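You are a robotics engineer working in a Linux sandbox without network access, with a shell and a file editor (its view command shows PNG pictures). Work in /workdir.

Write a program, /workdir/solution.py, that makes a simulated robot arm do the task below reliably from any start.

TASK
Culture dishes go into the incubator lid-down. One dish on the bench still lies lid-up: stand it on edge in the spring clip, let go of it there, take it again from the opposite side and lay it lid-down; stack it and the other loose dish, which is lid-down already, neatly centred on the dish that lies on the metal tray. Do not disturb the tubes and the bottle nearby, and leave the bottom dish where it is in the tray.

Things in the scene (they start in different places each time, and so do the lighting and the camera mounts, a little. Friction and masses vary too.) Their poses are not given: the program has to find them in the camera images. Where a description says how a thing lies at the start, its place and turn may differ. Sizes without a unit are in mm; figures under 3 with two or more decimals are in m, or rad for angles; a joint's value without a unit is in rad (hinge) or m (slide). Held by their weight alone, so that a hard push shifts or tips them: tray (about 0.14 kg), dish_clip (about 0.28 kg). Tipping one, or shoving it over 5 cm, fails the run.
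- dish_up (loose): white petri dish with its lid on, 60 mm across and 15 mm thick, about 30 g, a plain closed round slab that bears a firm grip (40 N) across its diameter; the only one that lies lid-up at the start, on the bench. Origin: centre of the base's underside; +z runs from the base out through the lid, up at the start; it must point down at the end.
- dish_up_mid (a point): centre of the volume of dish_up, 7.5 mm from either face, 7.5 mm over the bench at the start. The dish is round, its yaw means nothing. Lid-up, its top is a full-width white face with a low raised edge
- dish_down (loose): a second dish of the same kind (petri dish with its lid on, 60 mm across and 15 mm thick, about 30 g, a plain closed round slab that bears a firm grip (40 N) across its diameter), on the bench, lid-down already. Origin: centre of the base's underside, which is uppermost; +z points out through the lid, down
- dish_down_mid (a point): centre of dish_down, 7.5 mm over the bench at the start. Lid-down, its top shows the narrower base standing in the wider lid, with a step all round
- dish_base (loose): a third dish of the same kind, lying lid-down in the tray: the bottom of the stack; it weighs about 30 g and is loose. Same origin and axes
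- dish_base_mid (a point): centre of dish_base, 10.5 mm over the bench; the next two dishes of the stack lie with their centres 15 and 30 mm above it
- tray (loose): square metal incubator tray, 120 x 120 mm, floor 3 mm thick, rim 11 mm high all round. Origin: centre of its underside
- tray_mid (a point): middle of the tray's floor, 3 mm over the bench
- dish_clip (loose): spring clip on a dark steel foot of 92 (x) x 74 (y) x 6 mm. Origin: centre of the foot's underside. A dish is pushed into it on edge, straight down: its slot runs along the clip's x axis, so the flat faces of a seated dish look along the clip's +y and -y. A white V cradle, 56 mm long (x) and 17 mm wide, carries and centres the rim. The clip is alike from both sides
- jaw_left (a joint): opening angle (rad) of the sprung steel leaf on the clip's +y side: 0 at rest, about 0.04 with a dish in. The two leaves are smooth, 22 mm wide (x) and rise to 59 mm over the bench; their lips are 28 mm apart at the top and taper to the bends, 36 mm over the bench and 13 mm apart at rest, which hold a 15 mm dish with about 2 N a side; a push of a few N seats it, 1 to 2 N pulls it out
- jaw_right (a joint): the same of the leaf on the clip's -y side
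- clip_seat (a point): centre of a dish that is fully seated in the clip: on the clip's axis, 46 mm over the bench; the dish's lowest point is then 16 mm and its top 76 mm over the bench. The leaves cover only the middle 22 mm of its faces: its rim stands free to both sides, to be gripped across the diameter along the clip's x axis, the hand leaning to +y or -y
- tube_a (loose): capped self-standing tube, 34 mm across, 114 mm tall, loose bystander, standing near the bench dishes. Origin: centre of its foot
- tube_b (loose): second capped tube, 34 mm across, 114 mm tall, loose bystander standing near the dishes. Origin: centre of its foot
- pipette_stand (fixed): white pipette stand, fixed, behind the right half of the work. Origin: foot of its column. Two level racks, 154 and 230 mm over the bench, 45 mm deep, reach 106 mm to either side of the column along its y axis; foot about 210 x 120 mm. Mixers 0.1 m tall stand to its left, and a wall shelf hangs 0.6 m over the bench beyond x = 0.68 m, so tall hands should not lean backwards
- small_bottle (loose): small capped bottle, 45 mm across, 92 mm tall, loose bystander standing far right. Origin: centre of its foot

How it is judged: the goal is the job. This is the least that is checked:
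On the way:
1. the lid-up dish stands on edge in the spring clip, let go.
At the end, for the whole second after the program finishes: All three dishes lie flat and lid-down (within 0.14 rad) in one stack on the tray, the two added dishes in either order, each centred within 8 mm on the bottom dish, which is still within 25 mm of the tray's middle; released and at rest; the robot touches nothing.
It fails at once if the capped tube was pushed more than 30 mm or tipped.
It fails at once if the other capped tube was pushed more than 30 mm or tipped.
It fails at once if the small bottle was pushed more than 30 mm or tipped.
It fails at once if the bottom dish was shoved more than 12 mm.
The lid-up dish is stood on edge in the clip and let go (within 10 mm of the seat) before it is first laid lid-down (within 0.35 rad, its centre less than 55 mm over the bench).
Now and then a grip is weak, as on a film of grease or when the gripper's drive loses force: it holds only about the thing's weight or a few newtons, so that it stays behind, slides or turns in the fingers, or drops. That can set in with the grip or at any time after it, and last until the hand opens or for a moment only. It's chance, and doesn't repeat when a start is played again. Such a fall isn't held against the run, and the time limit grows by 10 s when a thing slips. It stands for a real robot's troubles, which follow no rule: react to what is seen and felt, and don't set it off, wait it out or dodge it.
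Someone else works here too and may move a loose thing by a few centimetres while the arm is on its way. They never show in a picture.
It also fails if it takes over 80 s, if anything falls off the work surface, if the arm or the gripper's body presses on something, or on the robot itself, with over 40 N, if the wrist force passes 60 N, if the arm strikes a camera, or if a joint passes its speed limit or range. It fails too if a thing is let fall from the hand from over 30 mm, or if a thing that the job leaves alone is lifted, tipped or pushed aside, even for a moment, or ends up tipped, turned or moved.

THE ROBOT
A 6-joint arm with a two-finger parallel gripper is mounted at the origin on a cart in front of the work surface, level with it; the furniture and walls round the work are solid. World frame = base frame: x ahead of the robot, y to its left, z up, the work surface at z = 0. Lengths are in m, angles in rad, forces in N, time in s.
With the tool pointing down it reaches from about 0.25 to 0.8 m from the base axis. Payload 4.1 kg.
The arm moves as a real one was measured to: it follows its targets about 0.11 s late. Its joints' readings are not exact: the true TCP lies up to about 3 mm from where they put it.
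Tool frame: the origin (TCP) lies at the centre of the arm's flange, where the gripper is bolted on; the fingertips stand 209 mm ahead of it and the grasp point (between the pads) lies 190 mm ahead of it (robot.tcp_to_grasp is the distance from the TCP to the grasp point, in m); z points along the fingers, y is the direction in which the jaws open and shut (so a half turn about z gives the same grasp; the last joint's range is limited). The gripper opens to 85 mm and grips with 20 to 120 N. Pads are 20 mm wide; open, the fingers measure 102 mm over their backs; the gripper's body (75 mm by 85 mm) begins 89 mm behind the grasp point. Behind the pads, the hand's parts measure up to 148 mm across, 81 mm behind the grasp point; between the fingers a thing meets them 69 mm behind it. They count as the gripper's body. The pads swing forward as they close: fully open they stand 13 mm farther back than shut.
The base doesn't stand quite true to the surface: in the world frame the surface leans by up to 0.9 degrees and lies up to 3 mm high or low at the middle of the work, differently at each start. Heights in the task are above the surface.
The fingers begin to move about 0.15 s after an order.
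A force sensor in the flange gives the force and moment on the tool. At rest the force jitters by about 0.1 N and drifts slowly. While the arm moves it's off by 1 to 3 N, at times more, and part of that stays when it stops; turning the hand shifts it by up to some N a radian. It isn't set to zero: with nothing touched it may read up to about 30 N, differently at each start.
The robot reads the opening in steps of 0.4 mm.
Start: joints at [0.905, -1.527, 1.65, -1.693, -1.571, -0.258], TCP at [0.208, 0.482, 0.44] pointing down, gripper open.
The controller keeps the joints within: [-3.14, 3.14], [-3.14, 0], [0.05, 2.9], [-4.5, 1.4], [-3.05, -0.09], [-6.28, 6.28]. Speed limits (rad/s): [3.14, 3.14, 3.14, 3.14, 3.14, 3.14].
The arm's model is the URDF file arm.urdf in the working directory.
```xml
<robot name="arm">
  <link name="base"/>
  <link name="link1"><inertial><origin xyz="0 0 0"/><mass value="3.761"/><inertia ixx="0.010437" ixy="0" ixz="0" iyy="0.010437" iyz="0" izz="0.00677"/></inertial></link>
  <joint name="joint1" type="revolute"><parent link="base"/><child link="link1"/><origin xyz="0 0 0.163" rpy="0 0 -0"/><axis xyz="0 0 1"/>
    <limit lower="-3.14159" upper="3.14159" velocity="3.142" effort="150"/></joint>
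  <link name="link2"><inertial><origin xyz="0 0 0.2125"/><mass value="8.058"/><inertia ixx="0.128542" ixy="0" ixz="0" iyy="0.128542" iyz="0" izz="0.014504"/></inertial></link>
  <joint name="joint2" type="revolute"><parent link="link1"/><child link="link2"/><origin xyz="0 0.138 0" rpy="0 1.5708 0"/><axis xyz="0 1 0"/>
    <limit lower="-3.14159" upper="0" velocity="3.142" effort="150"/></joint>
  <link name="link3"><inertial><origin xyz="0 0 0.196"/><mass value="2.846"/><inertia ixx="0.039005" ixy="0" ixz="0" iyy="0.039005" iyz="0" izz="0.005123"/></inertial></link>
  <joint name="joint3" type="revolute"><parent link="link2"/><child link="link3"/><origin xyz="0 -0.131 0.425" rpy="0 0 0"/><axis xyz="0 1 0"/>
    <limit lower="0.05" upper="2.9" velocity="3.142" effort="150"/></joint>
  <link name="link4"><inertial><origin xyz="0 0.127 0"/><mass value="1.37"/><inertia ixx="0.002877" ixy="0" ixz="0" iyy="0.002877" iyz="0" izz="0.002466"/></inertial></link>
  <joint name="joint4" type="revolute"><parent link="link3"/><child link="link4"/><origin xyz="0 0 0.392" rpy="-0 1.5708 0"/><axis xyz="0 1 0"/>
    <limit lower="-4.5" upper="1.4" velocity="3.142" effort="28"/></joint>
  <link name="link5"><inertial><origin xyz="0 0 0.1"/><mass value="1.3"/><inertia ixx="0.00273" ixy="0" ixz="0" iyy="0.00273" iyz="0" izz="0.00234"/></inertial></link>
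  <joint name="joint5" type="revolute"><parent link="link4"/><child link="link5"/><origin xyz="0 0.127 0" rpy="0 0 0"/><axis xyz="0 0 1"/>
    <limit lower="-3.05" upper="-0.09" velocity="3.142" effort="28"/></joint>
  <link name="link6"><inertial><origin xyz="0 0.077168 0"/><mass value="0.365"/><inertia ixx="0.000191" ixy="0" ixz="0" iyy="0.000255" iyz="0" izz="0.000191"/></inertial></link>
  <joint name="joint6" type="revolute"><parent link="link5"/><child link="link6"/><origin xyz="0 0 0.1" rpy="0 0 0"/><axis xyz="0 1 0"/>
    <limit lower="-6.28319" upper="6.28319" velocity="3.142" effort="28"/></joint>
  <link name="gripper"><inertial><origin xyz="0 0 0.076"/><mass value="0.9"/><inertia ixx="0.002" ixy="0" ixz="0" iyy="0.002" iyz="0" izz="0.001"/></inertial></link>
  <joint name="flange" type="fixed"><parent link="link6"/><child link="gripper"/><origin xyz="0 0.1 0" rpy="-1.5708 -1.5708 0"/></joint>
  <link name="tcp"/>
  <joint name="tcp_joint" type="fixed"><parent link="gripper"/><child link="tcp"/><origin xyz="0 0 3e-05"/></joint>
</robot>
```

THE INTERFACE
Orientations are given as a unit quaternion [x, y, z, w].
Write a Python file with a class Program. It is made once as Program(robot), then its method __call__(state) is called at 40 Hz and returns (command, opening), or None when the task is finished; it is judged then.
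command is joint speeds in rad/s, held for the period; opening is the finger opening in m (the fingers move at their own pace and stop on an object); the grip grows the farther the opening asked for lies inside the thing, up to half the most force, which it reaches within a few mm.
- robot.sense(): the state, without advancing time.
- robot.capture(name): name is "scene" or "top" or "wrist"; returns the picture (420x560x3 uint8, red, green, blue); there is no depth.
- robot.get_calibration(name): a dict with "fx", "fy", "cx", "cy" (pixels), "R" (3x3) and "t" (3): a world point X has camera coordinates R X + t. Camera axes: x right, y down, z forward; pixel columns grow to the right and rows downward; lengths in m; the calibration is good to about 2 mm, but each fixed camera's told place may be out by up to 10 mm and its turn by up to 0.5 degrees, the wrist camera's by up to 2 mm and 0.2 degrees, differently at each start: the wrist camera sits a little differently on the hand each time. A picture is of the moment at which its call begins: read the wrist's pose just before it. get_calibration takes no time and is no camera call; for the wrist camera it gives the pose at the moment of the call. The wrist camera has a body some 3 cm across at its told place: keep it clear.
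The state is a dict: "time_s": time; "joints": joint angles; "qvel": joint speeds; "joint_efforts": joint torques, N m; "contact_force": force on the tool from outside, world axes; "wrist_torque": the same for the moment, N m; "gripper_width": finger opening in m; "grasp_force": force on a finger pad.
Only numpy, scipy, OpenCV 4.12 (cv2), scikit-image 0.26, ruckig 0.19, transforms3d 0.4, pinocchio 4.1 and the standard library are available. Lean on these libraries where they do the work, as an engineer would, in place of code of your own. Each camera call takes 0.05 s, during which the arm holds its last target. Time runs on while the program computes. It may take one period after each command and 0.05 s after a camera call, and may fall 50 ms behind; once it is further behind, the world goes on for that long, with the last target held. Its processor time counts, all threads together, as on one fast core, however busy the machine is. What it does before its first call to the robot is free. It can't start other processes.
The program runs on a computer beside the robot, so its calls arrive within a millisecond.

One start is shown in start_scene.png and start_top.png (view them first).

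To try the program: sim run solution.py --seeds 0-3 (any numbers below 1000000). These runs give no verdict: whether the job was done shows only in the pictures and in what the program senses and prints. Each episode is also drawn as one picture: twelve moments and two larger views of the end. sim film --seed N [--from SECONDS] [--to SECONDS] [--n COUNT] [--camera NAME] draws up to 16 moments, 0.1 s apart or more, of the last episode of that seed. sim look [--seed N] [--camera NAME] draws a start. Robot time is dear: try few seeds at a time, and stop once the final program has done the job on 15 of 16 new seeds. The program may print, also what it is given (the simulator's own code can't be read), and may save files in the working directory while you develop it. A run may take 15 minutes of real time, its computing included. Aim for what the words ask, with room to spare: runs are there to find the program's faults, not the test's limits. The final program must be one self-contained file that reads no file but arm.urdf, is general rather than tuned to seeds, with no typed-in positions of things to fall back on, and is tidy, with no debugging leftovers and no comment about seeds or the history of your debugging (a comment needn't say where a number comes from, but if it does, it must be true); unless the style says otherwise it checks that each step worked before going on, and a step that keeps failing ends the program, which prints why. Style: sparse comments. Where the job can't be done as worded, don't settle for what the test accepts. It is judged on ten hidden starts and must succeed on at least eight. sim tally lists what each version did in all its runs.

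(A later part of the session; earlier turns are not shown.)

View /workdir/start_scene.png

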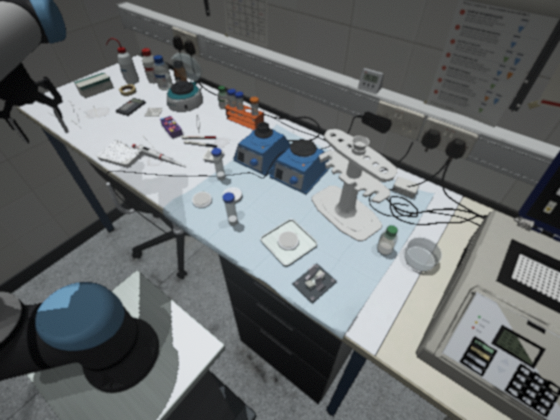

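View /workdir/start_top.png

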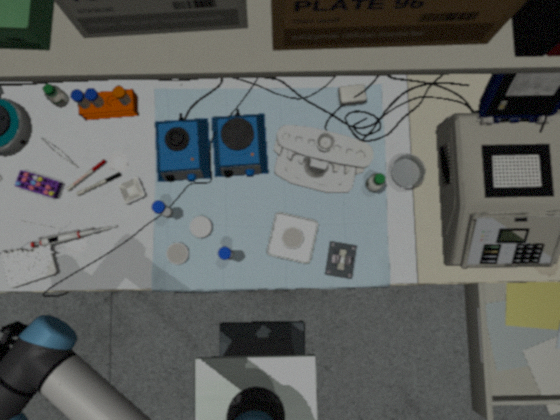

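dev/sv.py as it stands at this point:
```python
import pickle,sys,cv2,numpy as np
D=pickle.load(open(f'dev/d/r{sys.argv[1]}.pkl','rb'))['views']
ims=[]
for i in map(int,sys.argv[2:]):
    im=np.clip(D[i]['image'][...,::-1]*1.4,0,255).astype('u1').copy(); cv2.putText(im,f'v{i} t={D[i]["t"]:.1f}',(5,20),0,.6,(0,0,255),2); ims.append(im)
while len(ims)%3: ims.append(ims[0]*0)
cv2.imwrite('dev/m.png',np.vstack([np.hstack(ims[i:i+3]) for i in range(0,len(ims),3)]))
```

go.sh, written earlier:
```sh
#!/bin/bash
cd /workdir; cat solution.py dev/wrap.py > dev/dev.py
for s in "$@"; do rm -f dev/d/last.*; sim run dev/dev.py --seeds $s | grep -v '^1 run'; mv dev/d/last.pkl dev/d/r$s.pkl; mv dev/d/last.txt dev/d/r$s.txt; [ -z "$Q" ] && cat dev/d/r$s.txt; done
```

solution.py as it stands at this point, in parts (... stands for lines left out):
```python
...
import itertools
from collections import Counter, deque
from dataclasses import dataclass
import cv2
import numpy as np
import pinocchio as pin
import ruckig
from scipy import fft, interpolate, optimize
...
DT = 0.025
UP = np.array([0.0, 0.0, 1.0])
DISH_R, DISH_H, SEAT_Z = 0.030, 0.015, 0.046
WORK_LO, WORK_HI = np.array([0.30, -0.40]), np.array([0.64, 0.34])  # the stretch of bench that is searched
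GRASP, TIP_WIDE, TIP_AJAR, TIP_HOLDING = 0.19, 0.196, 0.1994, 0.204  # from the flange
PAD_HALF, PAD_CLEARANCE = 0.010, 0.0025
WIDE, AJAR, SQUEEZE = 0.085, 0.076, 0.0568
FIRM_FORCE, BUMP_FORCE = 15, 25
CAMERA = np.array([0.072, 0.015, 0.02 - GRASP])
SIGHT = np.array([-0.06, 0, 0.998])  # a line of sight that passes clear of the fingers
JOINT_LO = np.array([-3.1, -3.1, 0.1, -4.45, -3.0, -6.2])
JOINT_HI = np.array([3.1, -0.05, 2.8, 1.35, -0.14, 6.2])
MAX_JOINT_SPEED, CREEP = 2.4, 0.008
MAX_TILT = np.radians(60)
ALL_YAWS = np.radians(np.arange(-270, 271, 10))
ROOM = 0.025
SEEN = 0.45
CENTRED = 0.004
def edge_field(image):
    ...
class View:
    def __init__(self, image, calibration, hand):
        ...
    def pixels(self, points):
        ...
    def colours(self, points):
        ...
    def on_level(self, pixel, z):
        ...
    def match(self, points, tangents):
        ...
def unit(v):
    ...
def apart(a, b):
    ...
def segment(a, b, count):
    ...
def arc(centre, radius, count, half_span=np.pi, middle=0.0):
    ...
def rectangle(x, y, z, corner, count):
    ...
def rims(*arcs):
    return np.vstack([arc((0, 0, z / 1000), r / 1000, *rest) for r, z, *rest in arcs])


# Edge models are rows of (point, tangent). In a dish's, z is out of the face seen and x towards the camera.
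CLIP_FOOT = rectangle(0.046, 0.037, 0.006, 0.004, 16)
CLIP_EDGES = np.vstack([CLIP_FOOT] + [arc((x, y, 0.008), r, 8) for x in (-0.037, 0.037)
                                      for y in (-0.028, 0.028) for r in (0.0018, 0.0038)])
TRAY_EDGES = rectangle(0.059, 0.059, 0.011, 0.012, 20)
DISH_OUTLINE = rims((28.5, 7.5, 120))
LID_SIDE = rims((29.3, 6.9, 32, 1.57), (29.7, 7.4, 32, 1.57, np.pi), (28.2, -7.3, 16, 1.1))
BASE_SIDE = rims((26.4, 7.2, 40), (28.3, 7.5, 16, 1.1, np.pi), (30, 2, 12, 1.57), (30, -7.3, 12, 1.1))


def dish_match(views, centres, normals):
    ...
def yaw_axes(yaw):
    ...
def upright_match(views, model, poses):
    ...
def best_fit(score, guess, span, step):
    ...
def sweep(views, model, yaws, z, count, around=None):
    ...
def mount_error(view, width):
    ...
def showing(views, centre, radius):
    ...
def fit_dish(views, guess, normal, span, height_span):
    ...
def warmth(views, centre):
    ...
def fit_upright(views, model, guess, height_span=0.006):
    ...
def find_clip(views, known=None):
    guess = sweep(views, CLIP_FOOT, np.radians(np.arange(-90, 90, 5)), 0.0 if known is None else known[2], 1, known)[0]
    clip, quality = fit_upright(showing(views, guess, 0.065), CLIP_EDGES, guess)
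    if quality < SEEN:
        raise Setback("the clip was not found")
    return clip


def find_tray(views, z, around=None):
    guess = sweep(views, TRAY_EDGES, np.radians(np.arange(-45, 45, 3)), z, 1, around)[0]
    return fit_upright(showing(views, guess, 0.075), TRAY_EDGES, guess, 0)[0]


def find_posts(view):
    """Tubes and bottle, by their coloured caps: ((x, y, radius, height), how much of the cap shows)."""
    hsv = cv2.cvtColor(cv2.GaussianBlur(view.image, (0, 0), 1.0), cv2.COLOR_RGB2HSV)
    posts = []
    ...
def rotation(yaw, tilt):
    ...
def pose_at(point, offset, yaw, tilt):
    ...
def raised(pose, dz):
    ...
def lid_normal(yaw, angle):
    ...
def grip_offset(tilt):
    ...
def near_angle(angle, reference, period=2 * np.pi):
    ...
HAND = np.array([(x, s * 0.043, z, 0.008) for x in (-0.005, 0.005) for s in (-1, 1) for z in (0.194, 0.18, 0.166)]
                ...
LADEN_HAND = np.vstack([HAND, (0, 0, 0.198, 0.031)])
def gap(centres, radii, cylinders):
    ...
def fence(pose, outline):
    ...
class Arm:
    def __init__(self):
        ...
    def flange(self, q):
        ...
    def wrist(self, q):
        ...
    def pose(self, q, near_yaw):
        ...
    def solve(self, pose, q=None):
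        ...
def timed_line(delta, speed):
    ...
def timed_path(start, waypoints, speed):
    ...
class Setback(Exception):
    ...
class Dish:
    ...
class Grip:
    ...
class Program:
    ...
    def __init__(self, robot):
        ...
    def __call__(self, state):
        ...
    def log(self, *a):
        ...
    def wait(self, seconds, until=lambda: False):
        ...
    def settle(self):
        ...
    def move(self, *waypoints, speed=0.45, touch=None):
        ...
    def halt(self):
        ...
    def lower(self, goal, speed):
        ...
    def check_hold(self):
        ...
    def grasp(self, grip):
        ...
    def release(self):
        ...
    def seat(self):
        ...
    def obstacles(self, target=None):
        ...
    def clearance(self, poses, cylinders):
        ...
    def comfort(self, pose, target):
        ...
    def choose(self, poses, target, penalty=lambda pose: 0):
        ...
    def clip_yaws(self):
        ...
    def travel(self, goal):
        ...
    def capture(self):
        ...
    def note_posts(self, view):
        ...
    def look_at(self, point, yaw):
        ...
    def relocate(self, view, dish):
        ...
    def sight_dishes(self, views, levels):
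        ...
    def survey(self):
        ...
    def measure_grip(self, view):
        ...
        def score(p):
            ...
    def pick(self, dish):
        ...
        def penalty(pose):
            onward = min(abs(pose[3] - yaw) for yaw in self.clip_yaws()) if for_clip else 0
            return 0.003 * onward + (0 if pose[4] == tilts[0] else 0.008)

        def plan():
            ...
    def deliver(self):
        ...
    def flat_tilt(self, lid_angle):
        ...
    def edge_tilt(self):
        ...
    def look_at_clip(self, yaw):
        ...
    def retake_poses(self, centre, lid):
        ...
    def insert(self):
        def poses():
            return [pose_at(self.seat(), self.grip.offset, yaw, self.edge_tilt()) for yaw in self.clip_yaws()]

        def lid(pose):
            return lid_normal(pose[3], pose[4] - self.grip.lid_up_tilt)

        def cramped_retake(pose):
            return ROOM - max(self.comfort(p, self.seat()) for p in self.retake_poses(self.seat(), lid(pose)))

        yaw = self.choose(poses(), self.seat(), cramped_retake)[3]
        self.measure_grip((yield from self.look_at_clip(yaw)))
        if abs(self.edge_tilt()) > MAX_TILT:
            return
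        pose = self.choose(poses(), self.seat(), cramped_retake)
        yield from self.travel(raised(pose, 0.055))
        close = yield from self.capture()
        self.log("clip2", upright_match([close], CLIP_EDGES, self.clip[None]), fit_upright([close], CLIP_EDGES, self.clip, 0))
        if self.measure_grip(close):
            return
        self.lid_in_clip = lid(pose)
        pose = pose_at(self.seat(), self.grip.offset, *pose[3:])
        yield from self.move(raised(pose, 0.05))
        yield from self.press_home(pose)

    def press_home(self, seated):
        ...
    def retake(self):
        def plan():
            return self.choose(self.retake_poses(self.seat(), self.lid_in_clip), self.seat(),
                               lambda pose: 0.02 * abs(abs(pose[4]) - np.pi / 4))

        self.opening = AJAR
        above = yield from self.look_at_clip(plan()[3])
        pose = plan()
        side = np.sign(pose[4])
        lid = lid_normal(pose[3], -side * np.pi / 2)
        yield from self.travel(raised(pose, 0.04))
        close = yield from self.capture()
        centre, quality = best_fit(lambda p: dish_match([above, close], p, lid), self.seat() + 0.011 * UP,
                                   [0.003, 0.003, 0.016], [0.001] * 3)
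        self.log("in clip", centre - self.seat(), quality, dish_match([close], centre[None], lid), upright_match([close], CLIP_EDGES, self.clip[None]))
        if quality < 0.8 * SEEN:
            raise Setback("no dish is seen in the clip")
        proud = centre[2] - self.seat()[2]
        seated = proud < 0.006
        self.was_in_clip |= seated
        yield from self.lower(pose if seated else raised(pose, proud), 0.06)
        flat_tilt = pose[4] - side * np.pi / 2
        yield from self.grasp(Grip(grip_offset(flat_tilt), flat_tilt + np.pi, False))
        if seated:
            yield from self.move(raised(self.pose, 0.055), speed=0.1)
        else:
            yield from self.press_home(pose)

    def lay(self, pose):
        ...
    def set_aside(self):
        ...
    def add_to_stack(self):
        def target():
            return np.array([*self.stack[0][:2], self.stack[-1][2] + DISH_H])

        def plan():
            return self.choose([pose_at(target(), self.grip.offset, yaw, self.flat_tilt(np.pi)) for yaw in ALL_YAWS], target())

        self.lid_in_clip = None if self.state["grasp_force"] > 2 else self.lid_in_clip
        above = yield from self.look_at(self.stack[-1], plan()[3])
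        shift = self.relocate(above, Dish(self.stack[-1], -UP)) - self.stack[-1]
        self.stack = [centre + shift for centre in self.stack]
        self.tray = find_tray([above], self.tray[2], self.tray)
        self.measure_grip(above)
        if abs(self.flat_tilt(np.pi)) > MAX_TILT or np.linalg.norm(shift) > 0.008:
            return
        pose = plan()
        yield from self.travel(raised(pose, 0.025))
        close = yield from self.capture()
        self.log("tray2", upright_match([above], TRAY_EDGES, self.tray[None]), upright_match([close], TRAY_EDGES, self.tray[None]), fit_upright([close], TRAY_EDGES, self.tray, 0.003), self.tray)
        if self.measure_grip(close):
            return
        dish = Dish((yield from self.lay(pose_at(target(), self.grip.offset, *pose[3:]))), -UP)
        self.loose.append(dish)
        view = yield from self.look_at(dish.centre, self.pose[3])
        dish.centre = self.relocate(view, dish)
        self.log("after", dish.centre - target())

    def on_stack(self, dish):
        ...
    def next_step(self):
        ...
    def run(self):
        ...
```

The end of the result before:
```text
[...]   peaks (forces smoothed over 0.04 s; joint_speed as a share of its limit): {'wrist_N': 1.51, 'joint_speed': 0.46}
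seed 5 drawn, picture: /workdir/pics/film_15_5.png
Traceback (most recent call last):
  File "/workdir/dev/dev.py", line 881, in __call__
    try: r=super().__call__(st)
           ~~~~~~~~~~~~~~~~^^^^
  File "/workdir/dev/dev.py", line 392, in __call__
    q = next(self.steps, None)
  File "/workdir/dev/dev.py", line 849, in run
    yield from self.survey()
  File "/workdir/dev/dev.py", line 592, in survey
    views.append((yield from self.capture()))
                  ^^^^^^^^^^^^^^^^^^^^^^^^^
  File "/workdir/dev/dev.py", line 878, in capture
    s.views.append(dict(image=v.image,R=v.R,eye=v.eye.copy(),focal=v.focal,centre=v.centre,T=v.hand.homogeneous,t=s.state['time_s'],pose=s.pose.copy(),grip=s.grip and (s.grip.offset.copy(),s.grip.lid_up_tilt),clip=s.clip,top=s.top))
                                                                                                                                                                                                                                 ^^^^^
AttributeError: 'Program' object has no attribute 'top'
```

```bash
cd /workdir; wc -l solution.py; sed -i 's/top=s.top/stack=list(s.stack),tray=s.tray,loose=[(d.centre.copy(),d.lid) for d in s.loose]/' dev/wrap.py; dev/go.sh 0
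```

```text
865 solution.py
seed 0: ran (54.63 s, 1.43 s of it while the program computed)
  peaks (forces smoothed over 0.04 s; joint_speed as a share of its limit): {'wrist_N': 12.64, 'joint_speed': 0.75}
  printed:
    All three dishes are stacked lid-down.
seed 0 drawn, picture: /workdir/pics/film_16_0.png
4.7 [v3] sighted [(([0.4049, 0.2201, 0.0062]), (1.3403737545013428)), (([0.4826, 0.0915, 0.0086]), (1.2246310710906982)), (([0.4034, 0.2197, 0.0046]), (1.1496667861938477)), (([0.4831, 0.0921, 0.0167]), (0.8477228879928589)), (([ 0.5093, -0.2249,  0.0049]), (0.7829164266586304)), (([ 0.5103, -0.2272,  0.0026]), (0.7465595006942749)), (([ 0.459 , -0.0636,  0.0026]), (0.31916776299476624)), (([ 0.4579, -0.0586,  0.0122]), (0.2448519915342331))]
4.7 [v3] survey [ 0.4446 -0.0798  0.0006  0.1953] [ 0.5003 -0.2292  0.0006 -0.2389] [Dish(centre=([0.4034, 0.2197, 0.0046]), lid=([-0., -0., -1.])), Dish(centre=([0.4825, 0.0915, 0.0085]), lid=([0., 0., 1.])), Dish(centre=([ 0.5115, -0.2238,  0.0075]), lid=([-0., -0., -1.]))] [(0.0), (-0.022151899), (0.0)] [(([0.3852, 0.1398, 0.018 , 0.114 ]), 0.881430464681451), (([0.5717, 0.1987, 0.018 , 0.114 ]), 0.8938626317901236), (([ 0.5995, -0.3185,  0.024 ,  0.092 ]), 0.8204318545407243)]
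4.7 [v3] choose [90.  0.] comfort 0.0171 ((0.017140005371217876), (0.15956871907078254))
7.0 [v4] relocate [0.4034 0.2197 0.0046] [(([0.4054, 0.2203, 0.0046]), (1.163562536239624)), (([0.3778, 0.0969, 0.0046]), (0.704163670539856))] 0.0035
8.0 [v5] hover [0.4061 0.2203 0.009 ] 1.0027 [0.8747]
9.7 [v5] touch 0.0020 [0.4061 0.2203 0.0109]
10.5 [v5] grasp 0.0575 27.9260
10.5 [v6] in hand [0.0008 0.0021 0.    ] 0.9971 [ 0.0005  0.0041 -0.0561] 1.0505
11.0 [v6] choose [90.  0.] comfort 0.0250 ((0.05636436413485621), (0.051528426112145496))
14.0 [v7] relocate [ 0.5115 -0.2238  0.0075] [(([ 0.5115, -0.2254,  0.0075]), (1.0572385787963867)), (([ 0.6013, -0.3201,  0.0075]), (0.29307490587234497))] 0.0040
14.0 [v7] in hand [0.     0.0004 0.    ] 1.0329 [-0.      0.0014 -0.0369] 1.0998
14.0 [v7] choose [90.  0.] comfort 0.0250 ((0.05501770469844973), (0.05152174152599811))
15.2 [v8] tray2 [0.7609] [0.4134] (([ 0.5022, -0.2296, -0.0027, -0.2361]), (0.9279367327690125)) [ 0.5043 -0.2304  0.0006 -0.2433]
15.2 [v8] in hand [ 0.     -0.0002  0.    ] 1.0689 [-0.0001  0.0012 -0.0416] 1.1160
16.9 [v8] placed True 0.0005
18.4 [v9] relocate [ 0.5115 -0.2254  0.023 ] [(([ 0.5104, -0.2253,  0.023 ]), (1.1597156524658203)), (([ 0.5915, -0.3156,  0.023 ]), (0.3054906725883484))] 0.0000
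18.4 [v9] after [-0.0011  0.0001  0.0005]
18.4 [v9] choose [100. -45.] comfort 0.0250 ((0.03378413902704257), (0.05989782806341054))
19.9 [v10] relocate [0.4825 0.0915 0.0085] [(([0.4832, 0.0917, 0.0085]), (0.9942859411239624)), (([ 0.3791, -0.0056,  0.0085]), (0.24199466407299042))] -0.0218
21.0 [v11] hover [0.4842 0.0922 0.0079] 0.8986 [1.0135]
22.6 [v11] touch 0.0025 [0.4842 0.0922 0.0104]
23.4 [v11] grasp 0.0571 26.3297
23.4 [v12] in hand [-0.0005  0.0005  0.    ] 1.1271 [0.     0.0065 0.1143] 1.1006
23.9 [v12] choose [-78.8081  45.    ] comfort 0.0250 ((0.058676367619947836), (0.09178920522439482))
26.3 [v13] clip [ 0.4446 -0.0798  0.0006  0.1953] [ 0.4465 -0.078  -0.0012  0.1946]
26.3 [v13] in hand [0.0002 0.0001 0.    ] 0.9338 [-0.0001  0.0033  0.27  ] 1.0210
26.3 [v13] choose [-78.8488  45.    ] comfort 0.0250 ((0.05732655334828307), (0.09001383091544796))
28.1 [v14] clip2 [0.3823] (([ 0.4476, -0.0779, -0.0012,  0.1925]), (0.6380788087844849))
28.1 [v14] in hand [-0.0001  0.0005  0.    ] 1.0726 [-0.      0.0006  0.0043] 1.0731
30.4 [v14] seated True 0.0038
31.2 [v14] choose [-78.8488 -45.    ] comfort 0.0250 ((0.04773713166164492), (0.13005401761660754))
32.8 [v15] clip [ 0.4465 -0.078  -0.0012  0.1946] [ 0.4466 -0.0783 -0.0013  0.2023]
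32.8 [v15] choose [-78.4107 -45.    ] comfort 0.0250 ((0.04777337263766271), (0.13040935415572316))
34.5 [v16] in clip [-0.     -0.001   0.0052] 0.8148 [0.744] [0.1679]
35.9 [v16] grasp 0.0571 24.7036
36.7 [v16] choose [-130.   45.] comfort 0.0250 ((0.035035107489960665), (0.0862182720388659))
38.6 [v17] relocate [ 0.5104 -0.2253  0.023 ] [(([ 0.5127, -0.2246,  0.023 ]), (1.3215383291244507)), (([ 0.6038, -0.3168,  0.023 ]), (0.26590436697006226))] 0.0000
38.6 [v17] in hand [0.003  0.0034 0.    ] 0.6459 [0.0042 0.0011 0.0014] 0.7150
38.6 [v17] choose [-130.   45.] comfort 0.0250 ((0.033905243315239836), (0.08503727630858804))
40.1 [v18] tray2 [0.2693] [0.1071] (([ 0.4833, -0.2193,  0.0028, -0.6863]), (0.273489773273468)) [ 0.4807 -0.2164  0.0006 -0.632 ]
40.1 [v18] in hand [0.0002 0.0011 0.    ] 0.7525 [ 0.0002  0.0127 -0.0491] 0.8325
41.7 [v18] placed True 0.0005
43.5 [v19] relocate [ 0.5139 -0.2247  0.0386] [(([ 0.5109, -0.2284,  0.0386]), (1.1985282897949219)), (([ 0.6016, -0.3217,  0.0386]), (0.3368520736694336))] 0.0038
43.5 [v19] after [-0.0029 -0.0037  0.0006]
43.5 [v19] choose [-130.    0.] comfort 0.0250 ((0.030287545925257477), (0.06496907863675908))
44.0 [v20] relocate [ 0.5109 -0.2284  0.0386] [(([ 0.5109, -0.2285,  0.0386]), (1.231392502784729)), (([ 0.6023, -0.322 ,  0.0386]), (0.3829113841056824))] 0.0038
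44.8 [v21] hover [ 0.5106 -0.2282  0.0377] 1.1147 [1.0646]
47.2 [v21] grasp 0.0575 27.7336
47.2 [v22] in hand [0.0012 0.0019 0.    ] 1.0716 [ 0.0011  0.0034 -0.0537] 1.1219
47.7 [v22] choose [-130.    0.] comfort 0.0250 ((0.031938893924868386), (0.06180869557188753))
48.8 [v23] relocate [ 0.5127 -0.2246  0.023 ] [(([ 0.5129, -0.2248,  0.023 ]), (1.3078967332839966)), (([ 0.6016, -0.3205,  0.023 ]), (0.2532029151916504))] 0.0038
48.8 [v23] in hand [-0. -0.  0.] 0.9822 [-0.0001  0.001  -0.0412] 1.0495
48.8 [v23] choose [-130.    0.] comfort 0.0250 ((0.03166586403210214), (0.06158704704089859))
49.9 [v24] tray2 [0.2632] [-0.0738] (([ 0.4855, -0.2103, -0.0015, -0.6204]), (0.07064218819141388)) [ 0.4856 -0.2133  0.0006 -0.6266]
49.9 [v24] in hand [-0.0003  0.0016  0.    ] 1.0565 [-0.0002  0.0024 -0.063 ] 1.1447
51.8 [v24] placed True -0.0013
53.3 [v25] relocate [ 0.5141 -0.2249  0.0367] [(([ 0.5144, -0.2256,  0.0367]), (1.29542875289917)), (([ 0.6018, -0.3222,  0.0367]), (0.3049233555793762))] 0.0038
53.3 [v25] after [ 0.0003 -0.0007 -0.0013]
```

```bash
cd /workdir; python dev/sv.py 0 7 8 14 16 17 18 4 24 25
```

View /workdir/dev/m.png

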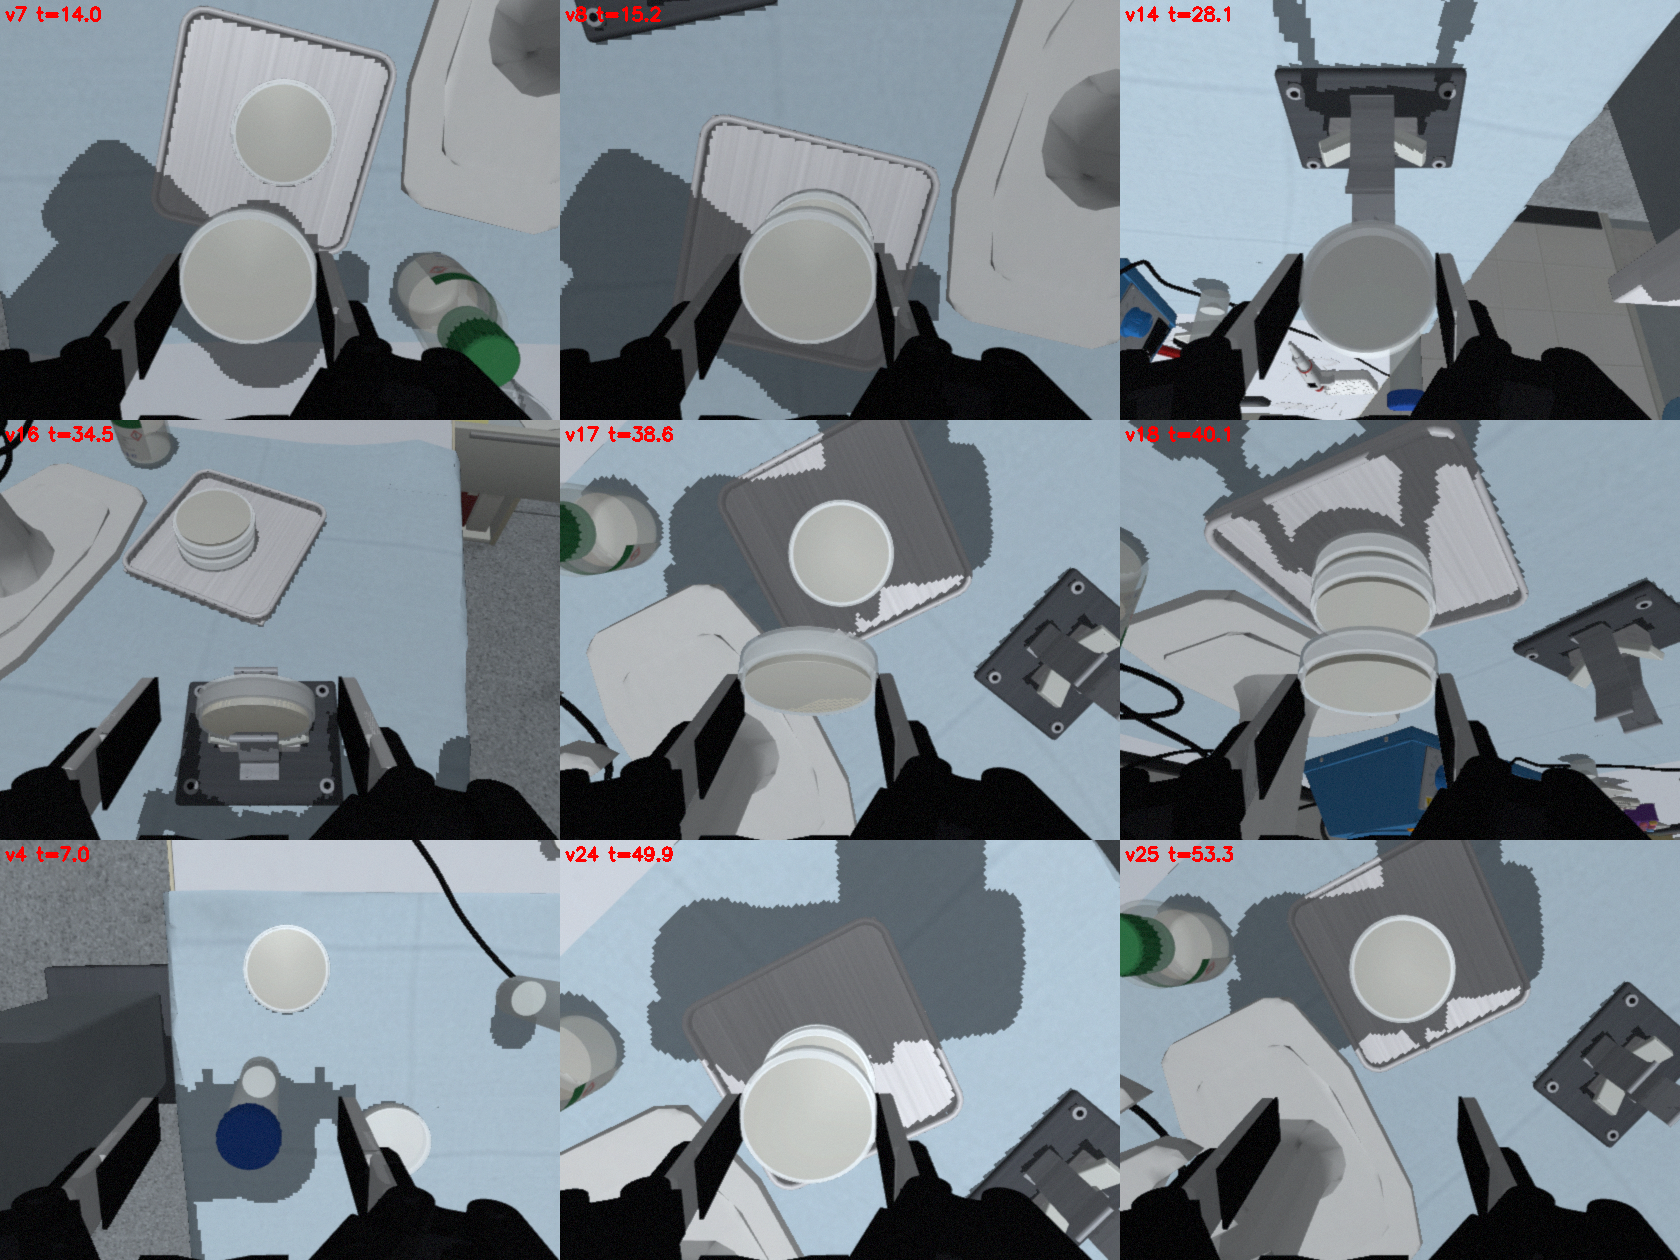

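```bash
cd /workdir; python - <<'E'
s=open('solution.py').read()
def rep(a,b):
    global s
    assert s.count(a)==1,(s.count(a),a); s=s.replace(a,b)
rep("TRAY_EDGES = rectangle(0.059, 0.059, 0.011, 0.012, 20)","TRAY_EDGES = np.vstack([rectangle(half, half, 0.011, 0.012, 16) for half in (0.057, 0.06)])")
rep("""def find_tray(views, z, around=None):
    guess = sweep(views, TRAY_EDGES, np.radians(np.arange(-45, 45, 3)), z, 1, around)[0]
    return fit_upright(showing(views, guess, 0.075), TRAY_EDGES, guess, 0)[0]
""","""def find_tray(views, z):
    guesses = sweep(views, TRAY_EDGES, np.radians(np.arange(-45, 45, 3)), z, 3)
    return max((fit_upright(showing(views, g, 0.075), TRAY_EDGES, g) for g in guesses), key=lambda f: f[1])[0]
""")
rep("self.tray = find_tray([above], self.tray[2], self.tray)","self.tray, tq = fit_upright([above], TRAY_EDGES, self.tray + np.append(shift, 0), 0.003)")
rep("(0 if pose[4] == tilts[0] else 0.008)","(0 if pose[4] == tilts[0] else 0.02 if pose[4] < -0.5 else 0.008)")
rep("""        proud = centre[2] - self.seat()[2]
""","""        proud = centre[2] - self.seat()[2]
        pose = raised(pose, proud)
""")
rep("yield from self.lower(pose if seated else raised(pose, proud), 0.06)","yield from self.lower(pose, 0.06)")
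rep("yield from self.press_home(pose)\n\n    def lay","yield from self.press_home(raised(pose, -proud))\n\n    def lay")
rep("seated = proud < 0.006","seated = proud < 0.007")
rep("lambda pose: 0.02 * abs(abs(pose[4]) - np.pi / 4))","lambda pose: 0.03 * abs(abs(pose[4]) - np.pi / 4) + 0.008 * (pose[4] < 0))")
open('solution.py','w').write(s)
E
dev/go.sh 1 2 4 5 | cut -c1-420
```

```text
seed 1: ran (43.96 s, 1.18 s of it while the program computed)
  peaks (forces smoothed over 0.04 s; joint_speed as a share of its limit): {'wrist_N': 8.65, 'joint_speed': 0.57}
  printed:
    All three dishes are stacked lid-down.
seed 1 drawn, picture: /workdir/pics/film_17_1.png
4.7 [v3] sighted [(([0.4751, 0.2141, 0.003 ]), (1.3469502925872803)), (([ 0.4557, -0.0479,  0.0034]), (1.0962592363357544)), (([ 0.5597,  0.065 , -0.0013]), (1.0207054615020752)), (([0.4743, 0.2131, 0.0128]), (0.9541248083114624)), (([ 0.4552, -0.0472,  0.0076]), (0.945117175579071)), (([0.5605, 0.0644, 0.0011]), (0.8331173062324524)), (([ 0.4984, -0.2391,  0.0124]), (0.30347272753715515)), (([ 0.4816, -0.2211,  0.00
4.7 [v3] survey [ 0.4976 -0.2332 -0.0033 -0.0008] [ 0.4652 -0.0457 -0.0042  0.3037] [Dish(centre=([0.4751, 0.2141, 0.0031]), lid=([0., 0., 1.])), Dish(centre=([ 0.4552, -0.0471,  0.0074]), lid=([-0., -0., -1.])), Dish(centre=([0.5605, 0.0644, 0.0008]), lid=([-0., -0., -1.]))] [(0.020588236), (0.050541516), (0.043956045)] [(([0.4114, 0.1304, 0.018 , 0.114 ]), 0.8847741151213454), (([0.5661, 0.2425, 0.018 , 0.114 ]), 0
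4.7 [v3] choose [140.   0.] comfort 0.0198 ((0.06621149653166175), (0.01950845249740879))
6.9 [v4] relocate [0.5605 0.0644 0.0008] [(([0.5612, 0.0625, 0.0008]), (1.1887013912200928)), (([0.6614, 0.0612, 0.0008]), (0.38498324155807495))] 0.0495
7.7 [v5] hover [0.5614 0.0628 0.003 ] 1.1608 [1.0832]
9.4 [v5] touch 0.0024 [0.5614 0.0628 0.0054]
10.2 [v5] grasp 0.0571 27.7268
10.2 [v6] in hand [0.001  0.0025 0.    ] 1.0639 [ 0.001   0.0038 -0.0517] 1.1041
10.7 [v6] choose [140.   0.] comfort 0.0250 ((0.11391685150514513), (0.12481833507816537))
11.7 [v7] relocate [ 0.4552 -0.0471  0.0074] [(([ 0.4567, -0.0482,  0.0074]), (1.2641022205352783)), (([ 0.383 , -0.0748,  0.0074]), (0.23763498663902283))] 0.0496
11.7 [v7] in hand [ 0.0001 -0.0002  0.    ] 0.9953 [ 0.0001  0.001  -0.0493] 1.0481
11.7 [v7] choose [140.   0.] comfort 0.0250 ((0.11469446303388553), (0.12319194217348273))
12.9 [v8] tray2 [0.8916] [0.5922] (([ 0.4647, -0.0487, -0.0015,  0.2981]), (0.8383275866508484)) [ 0.4645 -0.0495 -0.0004  0.3037]
12.9 [v8] in hand [-0.0003  0.0013  0.    ] 1.0236 [-0.0002  0.0029 -0.089 ] 1.0917
14.8 [v8] placed True -0.0011
16.3 [v9] relocate [ 0.4567 -0.0482  0.0212] [(([ 0.4559, -0.0484,  0.0212]), (1.2320964336395264)), (([ 0.3818, -0.0723,  0.0212]), (0.23831935226917267))] 0.0500
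16.3 [v9] after [-0.0008 -0.0002 -0.0011]
16.3 [v9] choose [110.  45.] comfort 0.0250 ((0.02499110945198929), (0.10920748718235342))
17.9 [v10] relocate [0.4751 0.2141 0.0031] [(([0.4756, 0.2138, 0.0031]), (1.2730865478515625)), (([0.4668, 0.2707, 0.0031]), (0.31488698720932007))] 0.0216
19.5 [v11] hover [0.4758 0.214  0.0068] 1.0752 [0.9099]
21.4 [v11] touch -0.0003 [0.4758 0.214  0.0065]
22.1 [v11] grasp 0.0571 25.1618
22.1 [v12] in hand [-0.0003  0.0034  0.    ] 1.0439 [-0.0003  0.0075 -0.0061] 1.1351
22.6 [v12] choose [ 89.9519 -45.    ] comfort 0.0250 ((0.025205735776285862), (0.06548146078460951))
25.3 [v13] clip [ 0.4976 -0.2332 -0.0033 -0.0008] [ 0.4976 -0.2343 -0.0022 -0.0016]
25.3 [v13] in hand [0.0001 0.0024 0.    ] 1.0200 [ 0.0001  0.0027 -0.0023] 1.0215
25.3 [v13] choose [ 89.9057 -45.    ] comfort 0.0250 ((0.026294480959425458), (0.06554352893846807))
26.7 [v14] clip2 [0.196] (([ 0.4995, -0.2333, -0.0022, -0.0077]), (0.4572826027870178))
26.7 [v14] in hand [0.0001 0.0034 0.    ] 0.9828 [-0.0001  0.0035 -0.0073] 0.9889
29.9 [v14] seated True -0.0034
30.7 [v14] choose [89.9057 45.    ] comfort 0.0250 ((0.07063302801215937), (0.0653119634414108))
32.3 [v15] clip [ 0.4976 -0.2343 -0.0022 -0.0016] [ 0.4972 -0.2373 -0.0024  0.0268]
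32.3 [v15] choose [91.5365 45.    ] comfort 0.0250 ((0.06901455539864357), (0.06763180488004775))
33.9 [v16] in clip [ 0.     -0.0008  0.0039] 0.8383 [0.8369] [0.4681]
35.3 [v16] grasp 0.0571 24.1770
36.1 [v16] choose [ 90. -45.] comfort 0.0250 ((0.060560996471033135), (0.10630843600941078))
37.6 [v17] relocate [ 0.4559 -0.0484  0.0212] [(([ 0.455 , -0.048 ,  0.0212]), (1.2344133853912354)), (([ 0.3652, -0.0098,  0.0212]), (0.21921496093273163))] 0.0502
37.6 [v17] in hand [0.0006 0.003  0.    ] 0.8861 [0.0008 0.0061 0.121 ] 0.9996
37.6 [v17] choose [ 90. -45.] comfort 0.0250 ((0.06135680573718119), (0.10714830021928826))
39.1 [v18] tray2 [1.0147] [0.2922] (([ 0.4664, -0.0463, -0.0041,  0.2981]), (0.537109375)) [ 0.4638 -0.0489 -0.0002  0.3036]
39.1 [v18] in hand [0.0004 0.0023 0.    ] 0.9916 [0.0002 0.0033 0.0896] 1.0857
40.8 [v18] placed True 0.0009
42.6 [v19] relocate [ 0.4559 -0.0478  0.0371] [(([ 0.4545, -0.0497,  0.0371]), (1.2083759307861328)), (([ 0.3704, -0.0108,  0.0371]), (0.21324019134044647))] 0.0489
42.6 [v19] after [-0.0013 -0.0018  0.0009]
seed 2: ran (45.3 s, 1.1 s of it while the program computed)
  peaks (forces smoothed over 0.04 s; joint_speed as a share of its limit): {'wrist_N': 13.12, 'joint_speed': 0.53}; upsets: ['dish_up was moved 19 mm at 7.2 s']
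  printed:
    All three dishes are stacked lid-down.
seed 2 drawn, picture: /workdir/pics/film_18_2.png
4.7 [v3] sighted [(([0.4911, 0.2234, 0.0055]), (1.3540680408477783)), (([0.5186, 0.0706, 0.0005]), (1.3453242778778076)), (([0.5197, 0.0704, 0.002 ]), (1.082428216934204)), (([ 0.4944, -0.2199, -0.    ]), (1.0111254453659058)), (([ 0.4943, -0.2198,  0.005 ]), (0.9470870494842529)), (([0.4925, 0.2231, 0.0137]), (0.8982642292976379)), (([ 0.4426, -0.0317,  0.0014]), (0.32427477836608887)), (([0.3576, 0.033 , 0.0015]), 
4.7 [v3] survey [ 0.4558 -0.05   -0.002  -0.238 ] [ 0.4902 -0.2238 -0.0099 -0.1451] [Dish(centre=([0.491 , 0.2234, 0.0065]), lid=([0., 0., 1.])), Dish(centre=([0.5197, 0.0705, 0.0022]), lid=([-0., -0., -1.])), Dish(centre=([ 0.4943, -0.2198,  0.005 ]), lid=([-0., -0., -1.]))] [(-0.003144654), (0.039285716), (0.042307694)] [(([0.3692, 0.077 , 0.018 , 0.114 ]), 0.9031377048123458), (([0.5516, 0.1489, 0.018 , 0.114 ]), 
4.7 [v3] choose [90.  0.] comfort 0.0197 ((0.01966648305194879), (0.043290558000912215))
6.8 [v4] relocate [0.5197 0.0705 0.0022] [(([0.5189, 0.0692, 0.0022]), (1.0095785856246948)), (([0.5887, 0.1127, 0.0022]), (0.14387598633766174))] 0.0400
7.6 [v5] hover [0.5194 0.0692 0.0046] 1.0256 [0.9695]
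9.4 [v5] touch 0.0018 [0.5194 0.0692 0.0064]
10.1 [v5] grasp 0.0575 27.9953
10.1 [v6] in hand [0.0005 0.0031 0.    ] 0.9510 [-0.0007  0.0033 -0.1994] 0.9252
10.7 [v6] choose [90.  0.] comfort 0.0250 ((0.07575601424935018), (0.06867950550840954))
13.0 [v7] relocate [ 0.4943 -0.2198  0.005 ] [(([ 0.4937, -0.2211,  0.005 ]), (1.1686424016952515)), (([ 0.6202, -0.3164,  0.005 ]), (0.24935702979564667))] 0.0444
13.0 [v7] in hand [-0.      0.0006  0.    ] 0.9829 [-0.      0.0008 -0.0034] 0.9831
13.0 [v7] choose [90.  0.] comfort 0.0250 ((0.07528802716710505), (0.06925446777657077))
14.2 [v8] tray2 [1.0172] [0.7684] (([ 0.4895, -0.2244, -0.0105, -0.1506]), (0.9271676540374756)) [ 0.4895 -0.2221 -0.0099 -0.1473]
14.2 [v8] in hand [0.     0.0001 0.    ] 0.9658 [ 0.0002  0.0006 -0.0399] 0.9851
16.1 [v8] placed True -0.0021
17.6 [v9] relocate [ 0.4938 -0.2211  0.0179] [(([ 0.4932, -0.2201,  0.0179]), (1.095252275466919)), (([ 0.6169, -0.316 ,  0.0179]), (0.2444503754377365))] 0.0438
17.6 [v9] after [-0.0005  0.0009 -0.0021]
17.6 [v9] choose [80. 45.] comfort 0.0250 ((0.04159441424218042), (0.05140144025254273))
19.4 [v10] relocate [0.491  0.2234 0.0065] [(([0.5081, 0.2144, 0.0065]), (1.2620290517807007)), (([0.5724, 0.1048, 0.0065]), (0.4742613732814789))] -0.0036
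19.4 [v10] choose [80. 45.] comfort 0.0250 ((0.02999904092423037), (0.034300411915569484))
20.0 [v11] relocate [0.5081 0.2144 0.0065] [(([0.5082, 0.2142, 0.0065]), (1.2074267864227295)), (([0.5643, 0.1093, 0.0065]), (0.5576073527336121))] -0.0035
21.5 [v12] hover [0.5087 0.2141 0.0093] 1.0897 [1.0568]
23.5 [v12] touch -0.0009 [0.5087 0.2141 0.0084]
24.2 [v12] grasp 0.0571 25.7206
24.2 [v13] in hand [-0.0008  0.0034  0.    ] 1.2916 [-0.0008  0.0066 -0.0019] 1.3939
24.7 [v13] choose [ 76.3653 -45.    ] comfort 0.0250 ((0.07751769718345834), (0.1237525165445086))
27.0 [v14] clip [ 0.4558 -0.05   -0.002  -0.238 ] [ 0.4549 -0.0501 -0.0032 -0.2384]
27.0 [v14] in hand [0.     0.0034 0.    ] 0.9728 [0.     0.0033 0.0017] 0.9728
27.0 [v14] choose [ 76.341 -45.   ] comfort 0.0250 ((0.07875814801016019), (0.12498226017473436))
28.5 [v15] clip2 [0.2073] (([ 0.4571, -0.0499, -0.0032, -0.257 ]), (0.4781353175640106))
28.5 [v15] in hand [-0.     -0.0003  0.    ] 0.9567 [-0.0001  0.     -0.0027] 0.9578
31.6 [v15] seated True -0.0027
32.4 [v15] choose [76.341 37.   ] comfort 0.0242 ((0.024171724974873535), (0.07975562769445416))
34.0 [v16] clip [ 0.4549 -0.0501 -0.0032 -0.2384] [ 0.4542 -0.052  -0.0036 -0.2248]
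34.0 [v16] choose [77.1216 37.    ] comfort 0.0250 ((0.026438077154066132), (0.08305834600855078))
35.6 [v17] in clip [-0.0002 -0.001   0.0046] 0.7526 [0.6872] [0.7662]
37.0 [v17] grasp 0.0571 22.5319
37.7 [v17] choose [ 80. -53.] comfort 0.0250 ((0.041243154811691614), (0.08154883366119504))
39.4 [v18] relocate [ 0.4932 -0.2201  0.0179] [(([ 0.4932, -0.2201,  0.0179]), (1.0891029834747314)), (([ 0.6173, -0.3178,  0.0179]), (0.27439457178115845))] 0.0447
39.4 [v18] in hand [0.0021 0.0016 0.    ] 0.6956 [0.0012 0.0072 0.1814] 0.9402
39.4 [v18] choose [ 80.     -42.6041] comfort 0.0250 ((0.04439811084818384), (0.0805584929845058))
40.8 [v19] tray2 [1.1892] [0.3564] (([ 0.4916, -0.2178, -0.0083, -0.1469]), (0.5325894355773926)) [ 0.4926 -0.22   -0.0103 -0.1476]
40.8 [v19] in hand [ 0.     -0.0005  0.    ] 0.9704 [ 0.0001 -0.0005  0.0208] 0.9947
42.1 [v19] placed True 0.0032
44.0 [v20] relocate [ 0.4938 -0.2211  0.0361] [(([ 0.4922, -0.2234,  0.0361]), (1.0401628017425537)), (([ 0.6118, -0.3107,  0.0361]), (0.22926196455955505))] 0.0440
44.0 [v20] after [-0.0015 -0.0024  0.0032]
seed 4: ran (61.61 s, 1.81 s of it while the program computed)
  peaks (forces smoothed over 0.04 s; joint_speed as a share of its limit): {'wrist_N': 35.96, 'joint_speed': 0.53}
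  printed:
    28.2 s: something is in the way below the hand
    All three dishes are stacked lid-down.
seed 4 drawn, picture: /workdir/pics/film_19_4.png
4.7 [v3] sighted [(([0.4496, 0.1838, 0.0016]), (1.117841362953186)), (([0.4961, 0.1054, 0.0054]), (0.8787526488304138)), (([0.498 , 0.1054, 0.0016]), (0.876469075679779)), (([0.4493, 0.1826, 0.0069]), (0.8655259013175964)), (([ 0.461 , -0.2106,  0.0016]), (0.7470234036445618)), (([ 0.4609, -0.2101,  0.0095]), (0.7364705204963684))]
4.7 [v3] survey [ 0.5122 -0.0927 -0.0004 -0.1752] [ 0.4574 -0.2138 -0.0034 -0.2708] [Dish(centre=([0.4495, 0.1837, 0.    ]), lid=([0., 0., 1.])), Dish(centre=([0.4961, 0.1054, 0.0054]), lid=([-0., -0., -1.])), Dish(centre=([ 0.4607, -0.2101,  0.0084]), lid=([-0., -0., -1.]))] [(-0.0034364667), (0.024489796), (0.025316456)] [(([0.3874, 0.1382, 0.018 , 0.114 ]), 0.8940356270756296), (([0.5543, 0.1708, 0.018 , 0.114 ]),
4.7 [v3] choose [90.  0.] comfort 0.0227 ((0.022718327241393083), (0.06686746137956515))
6.8 [v4] relocate [0.4961 0.1054 0.0054] [(([0.4971, 0.1053, 0.0054]), (0.8107324838638306)), (([0.3796, 0.1433, 0.0054]), (0.1530531942844391))] 0.0260
7.6 [v5] hover [0.4974 0.1053 0.0069] 0.9314 [1.0601]
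9.4 [v5] touch 0.0020 [0.4974 0.1053 0.009 ]
10.2 [v5] grasp 0.0575 27.7654
10.2 [v6] in hand [0.0007 0.0034 0.    ] 1.0743 [ 0.0009  0.0037 -0.0415] 1.1014
10.7 [v6] choose [90.  0.] comfort 0.0250 ((0.06459847365556284), (0.10227114685012786))
13.1 [v7] relocate [ 0.4607 -0.2101  0.0084] [(([ 0.4602, -0.2096,  0.0084]), (0.7260518074035645)), (([ 0.5592, -0.3136,  0.0084]), (0.3678540885448456))] 0.0255
13.1 [v7] in hand [ 0.0001 -0.0002  0.    ] 0.8919 [ 0.      0.0005 -0.0876] 1.0087
13.1 [v7] choose [90.  0.] comfort 0.0250 ((0.06447810835399875), (0.10279629034770901))
14.2 [v8] tray2 [0.9496] [0.611] (([ 0.4593, -0.2175, -0.0026, -0.2726]), (0.91046142578125)) [ 0.459  -0.2153 -0.0024 -0.273 ]
14.2 [v8] in hand [-0.0002  0.0002  0.    ] 0.9088 [-0.0001  0.0011 -0.1078] 1.0738
15.8 [v8] placed True 0.0016
17.3 [v9] relocate [ 0.4602 -0.2096  0.025 ] [(([ 0.4598, -0.2087,  0.025 ]), (0.6708925366401672)), (([ 0.5513, -0.3046,  0.025 ]), (0.2666860520839691))] 0.0250
17.3 [v9] after [-0.0004  0.0009  0.0016]
17.3 [v9] choose [80. 45.] comfort 0.0250 ((0.027106250442990493), (0.09293105442894734))
18.9 [v10] relocate [0.4495 0.1837 0.    ] [(([0.4499, 0.1848, 0.    ]), (0.6819872260093689)), (([0.3552, 0.1152, 0.    ]), (0.5687339305877686))] -0.0036
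20.6 [v11] hover [ 0.4502  0.1845 -0.0018] 0.5515 [0.4268]
22.3 [v12] relocate [0.4499 0.1848 0.    ] [(([0.4497, 0.1847, 0.    ]), (0.7131837010383606)), (([0.3551, 0.1146, 0.    ]), (0.43352174758911133))] -0.0036
23.9 [v13] hover [ 0.45    0.1846 -0.0018] 0.5677 [0.4394]
25.6 [v14] relocate [0.4497 0.1847 0.    ] [(([0.4496, 0.1848, 0.    ]), (0.7118147015571594)), (([0.3544, 0.1138, 0.    ]), (0.43412667512893677))] -0.0036
27.3 [v15] hover [ 0.4499  0.1847 -0.0016] 0.5802 [0.4552]
28.2 [v15] SETBACK something is in the way below the hand
33.2 [v19] sighted [(([0.4499, 0.1872, 0.0154]), (1.1216477155685425)), (([0.4499, 0.1874, 0.0175]), (1.1214852333068848)), (([0.4514, 0.1869, 0.03  ]), (0.9381973147392273)), (([0.4515, 0.187 , 0.0322]), (0.9350911974906921)), (([ 0.4595, -0.2085,  0.0228]), (0.8699913024902344)), (([0.4493, 0.1828, 0.0086]), (0.8637577295303345)), (([ 0.4605, -0.2091,  0.0169]), (0.8512024879455566)), (([ 0.4599, -0.2097,  0.0131])
33.2 [v19] survey [ 0.5122 -0.0927 -0.     -0.176 ] [ 0.4573 -0.2139 -0.0036 -0.2705] [Dish(centre=([0.4499, 0.1872, 0.0154]), lid=([0., 0., 1.])), Dish(centre=([ 0.4595, -0.2085,  0.0228]), lid=([-0., -0., -1.]))] [(-0.0034246575), (0.028455285)] [(([0.3873, 0.1383, 0.018 , 0.114 ]), 0.880991517519703), (([0.5539, 0.1707, 0.018 , 0.114 ]), 0.8353765431148436), (([ 0.5603, -0.3099,  0.024 ,  0.092 ]), 0.8450740445202
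33.2 [v19] choose [80. 45.] comfort 0.0250 ((0.029378672813325003), (0.0925358566076665))
35.6 [v20] relocate [0.4499 0.1872 0.0154] [(([0.449 , 0.1865, 0.0154]), (0.6699188947677612)), (([0.3659, 0.1083, 0.0154]), (0.36182910203933716))] -0.0036
37.3 [v21] hover [0.4509 0.1863 0.0109] 0.8053 [1.0063]
39.4 [v21] touch -0.0013 [0.4509 0.1863 0.0096]
40.2 [v21] grasp 0.0571 25.0508
40.2 [v22] in hand [-0.0006  0.0034  0.    ] 1.0372 [-0.0006  0.0078 -0.0168] 1.1195
40.7 [v22] choose [ 79.9131 -45.    ] comfort 0.0250 ((0.049910074369992036), (0.06330793342346587))
43.0 [v23] clip [ 0.5122 -0.0927 -0.     -0.176 ] [ 0.5121 -0.0936  0.0002 -0.1769]
43.0 [v23] in hand [0.     0.0031 0.    ] 0.8081 [-0.0001  0.0042 -0.0136] 0.8350
43.0 [v23] choose [ 79.8654 -45.    ] comfort 0.0250 ((0.05255882524107783), (0.06376063418607615))
44.4 [v24] clip2 [0.1994] (([ 0.5144, -0.0933,  0.0002, -0.1973]), (0.5090129375457764))
44.4 [v24] in hand [0.0004 0.0034 0.    ] 0.8255 [-0.0001  0.0045 -0.0366] 0.8685
47.6 [v24] seated True -0.0033
48.4 [v24] choose [79.8654 45.    ] comfort 0.0243 ((0.04757951915692988), (0.028502085283045264))
50.0 [v25] clip [ 0.5121 -0.0936  0.0002 -0.1769] [ 0.5112 -0.0977  0.0002 -0.1507]
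50.0 [v25] choose [81.3673 45.    ] comfort 0.0250 ((0.05036746032717961), (0.03518483048533899))
51.6 [v26] in clip [-0.0001 -0.0001  0.0047] 0.6939 [0.5984] [0.479]
53.0 [v26] grasp 0.0571 24.2433
53.8 [v26] choose [ 70. -45.] comfort 0.0250 ((0.03032108296792807), (0.1240749505392504))
55.3 [v27] relocate [ 0.4598 -0.2087  0.025 ] [(([ 0.4594, -0.2084,  0.025 ]), (0.7003732919692993)), (([ 0.5439, -0.1998,  0.025 ]), (0.2380368709564209))] 0.0260
55.3 [v27] in hand [0.0008 0.0034 0.    ] 0.9745 [0.001  0.0058 0.0629] 1.1177
55.3 [v27] choose [ 70. -45.] comfort 0.0250 ((0.03090657194968648), (0.125104945352249))
56.8 [v28] tray2 [1.0356] [0.2081] (([ 0.4609, -0.2158, -0.0005, -0.2464]), (0.3380138576030731)) [ 0.4589 -0.2148 -0.0035 -0.2719]
56.8 [v28] in hand [0.0004 0.0013 0.    ] 0.8586 [0.0003 0.0025 0.0851] 1.0055
58.4 [v28] placed True 0.0005
60.3 [v29] relocate [ 0.4599 -0.2093  0.0405] [(([ 0.4583, -0.2105,  0.0405]), (0.7016310691833496)), (([ 0.4028, -0.2745,  0.0405]), (0.27122950553894043))] 0.0258
60.3 [v29] after [-0.0016 -0.0012  0.0005]
seed 5: stopped at 40.50 s: the force at the wrist passed 60 N (40.5 s, 1.8 s of it while the program computed)
  peaks (forces smoothed over 0.04 s; joint_speed as a share of its limit): {'wrist_N': 85.46, 'joint_speed': 0.75}
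  printed:
    33.8 s: the hand bumped into something
    33.9 s: the hand bumped into something
seed 5 drawn, picture: /workdir/pics/film_20_5.png
Traceback (most recent call last):
  File "/workdir/dev/dev.py", line 881, in __call__
    try: r=super().__call__(st)
           ~~~~~~~~~~~~~~~~^^^^
  File "/workdir/dev/dev.py", line 392, in __call__
    q = next(self.steps, None)
  File "/workdir/dev/dev.py", line 849, in run
    yield from self.survey()
  File "/workdir/dev/dev.py", line 592, in survey
    views.append((yield from self.capture()))
                  ^^^^^^^^^^^^^^^^^^^^^^^^^
  File "/workdir/dev/dev.py", line 878, in capture
    s.views.append(dict(image=v.image,R=v.R,eye=v.eye.copy(),focal=v.focal,centre=v.centre,T=v.hand.homogeneous,t=s.state['time_s'],pose=s.pose.copy(),grip=s.grip and (s.grip.offset.copy(),s.grip.lid_up_tilt),clip=s.clip,top=s.top))
                                                                                                                                                                                                                                 ^^^^^
AttributeError: 'Program' object has no attribute 'top'

mv: cannot stat 'dev/d/last.pkl': No such file or directory
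mv: cannot stat 'dev/d/last.txt': No such file or directory
```

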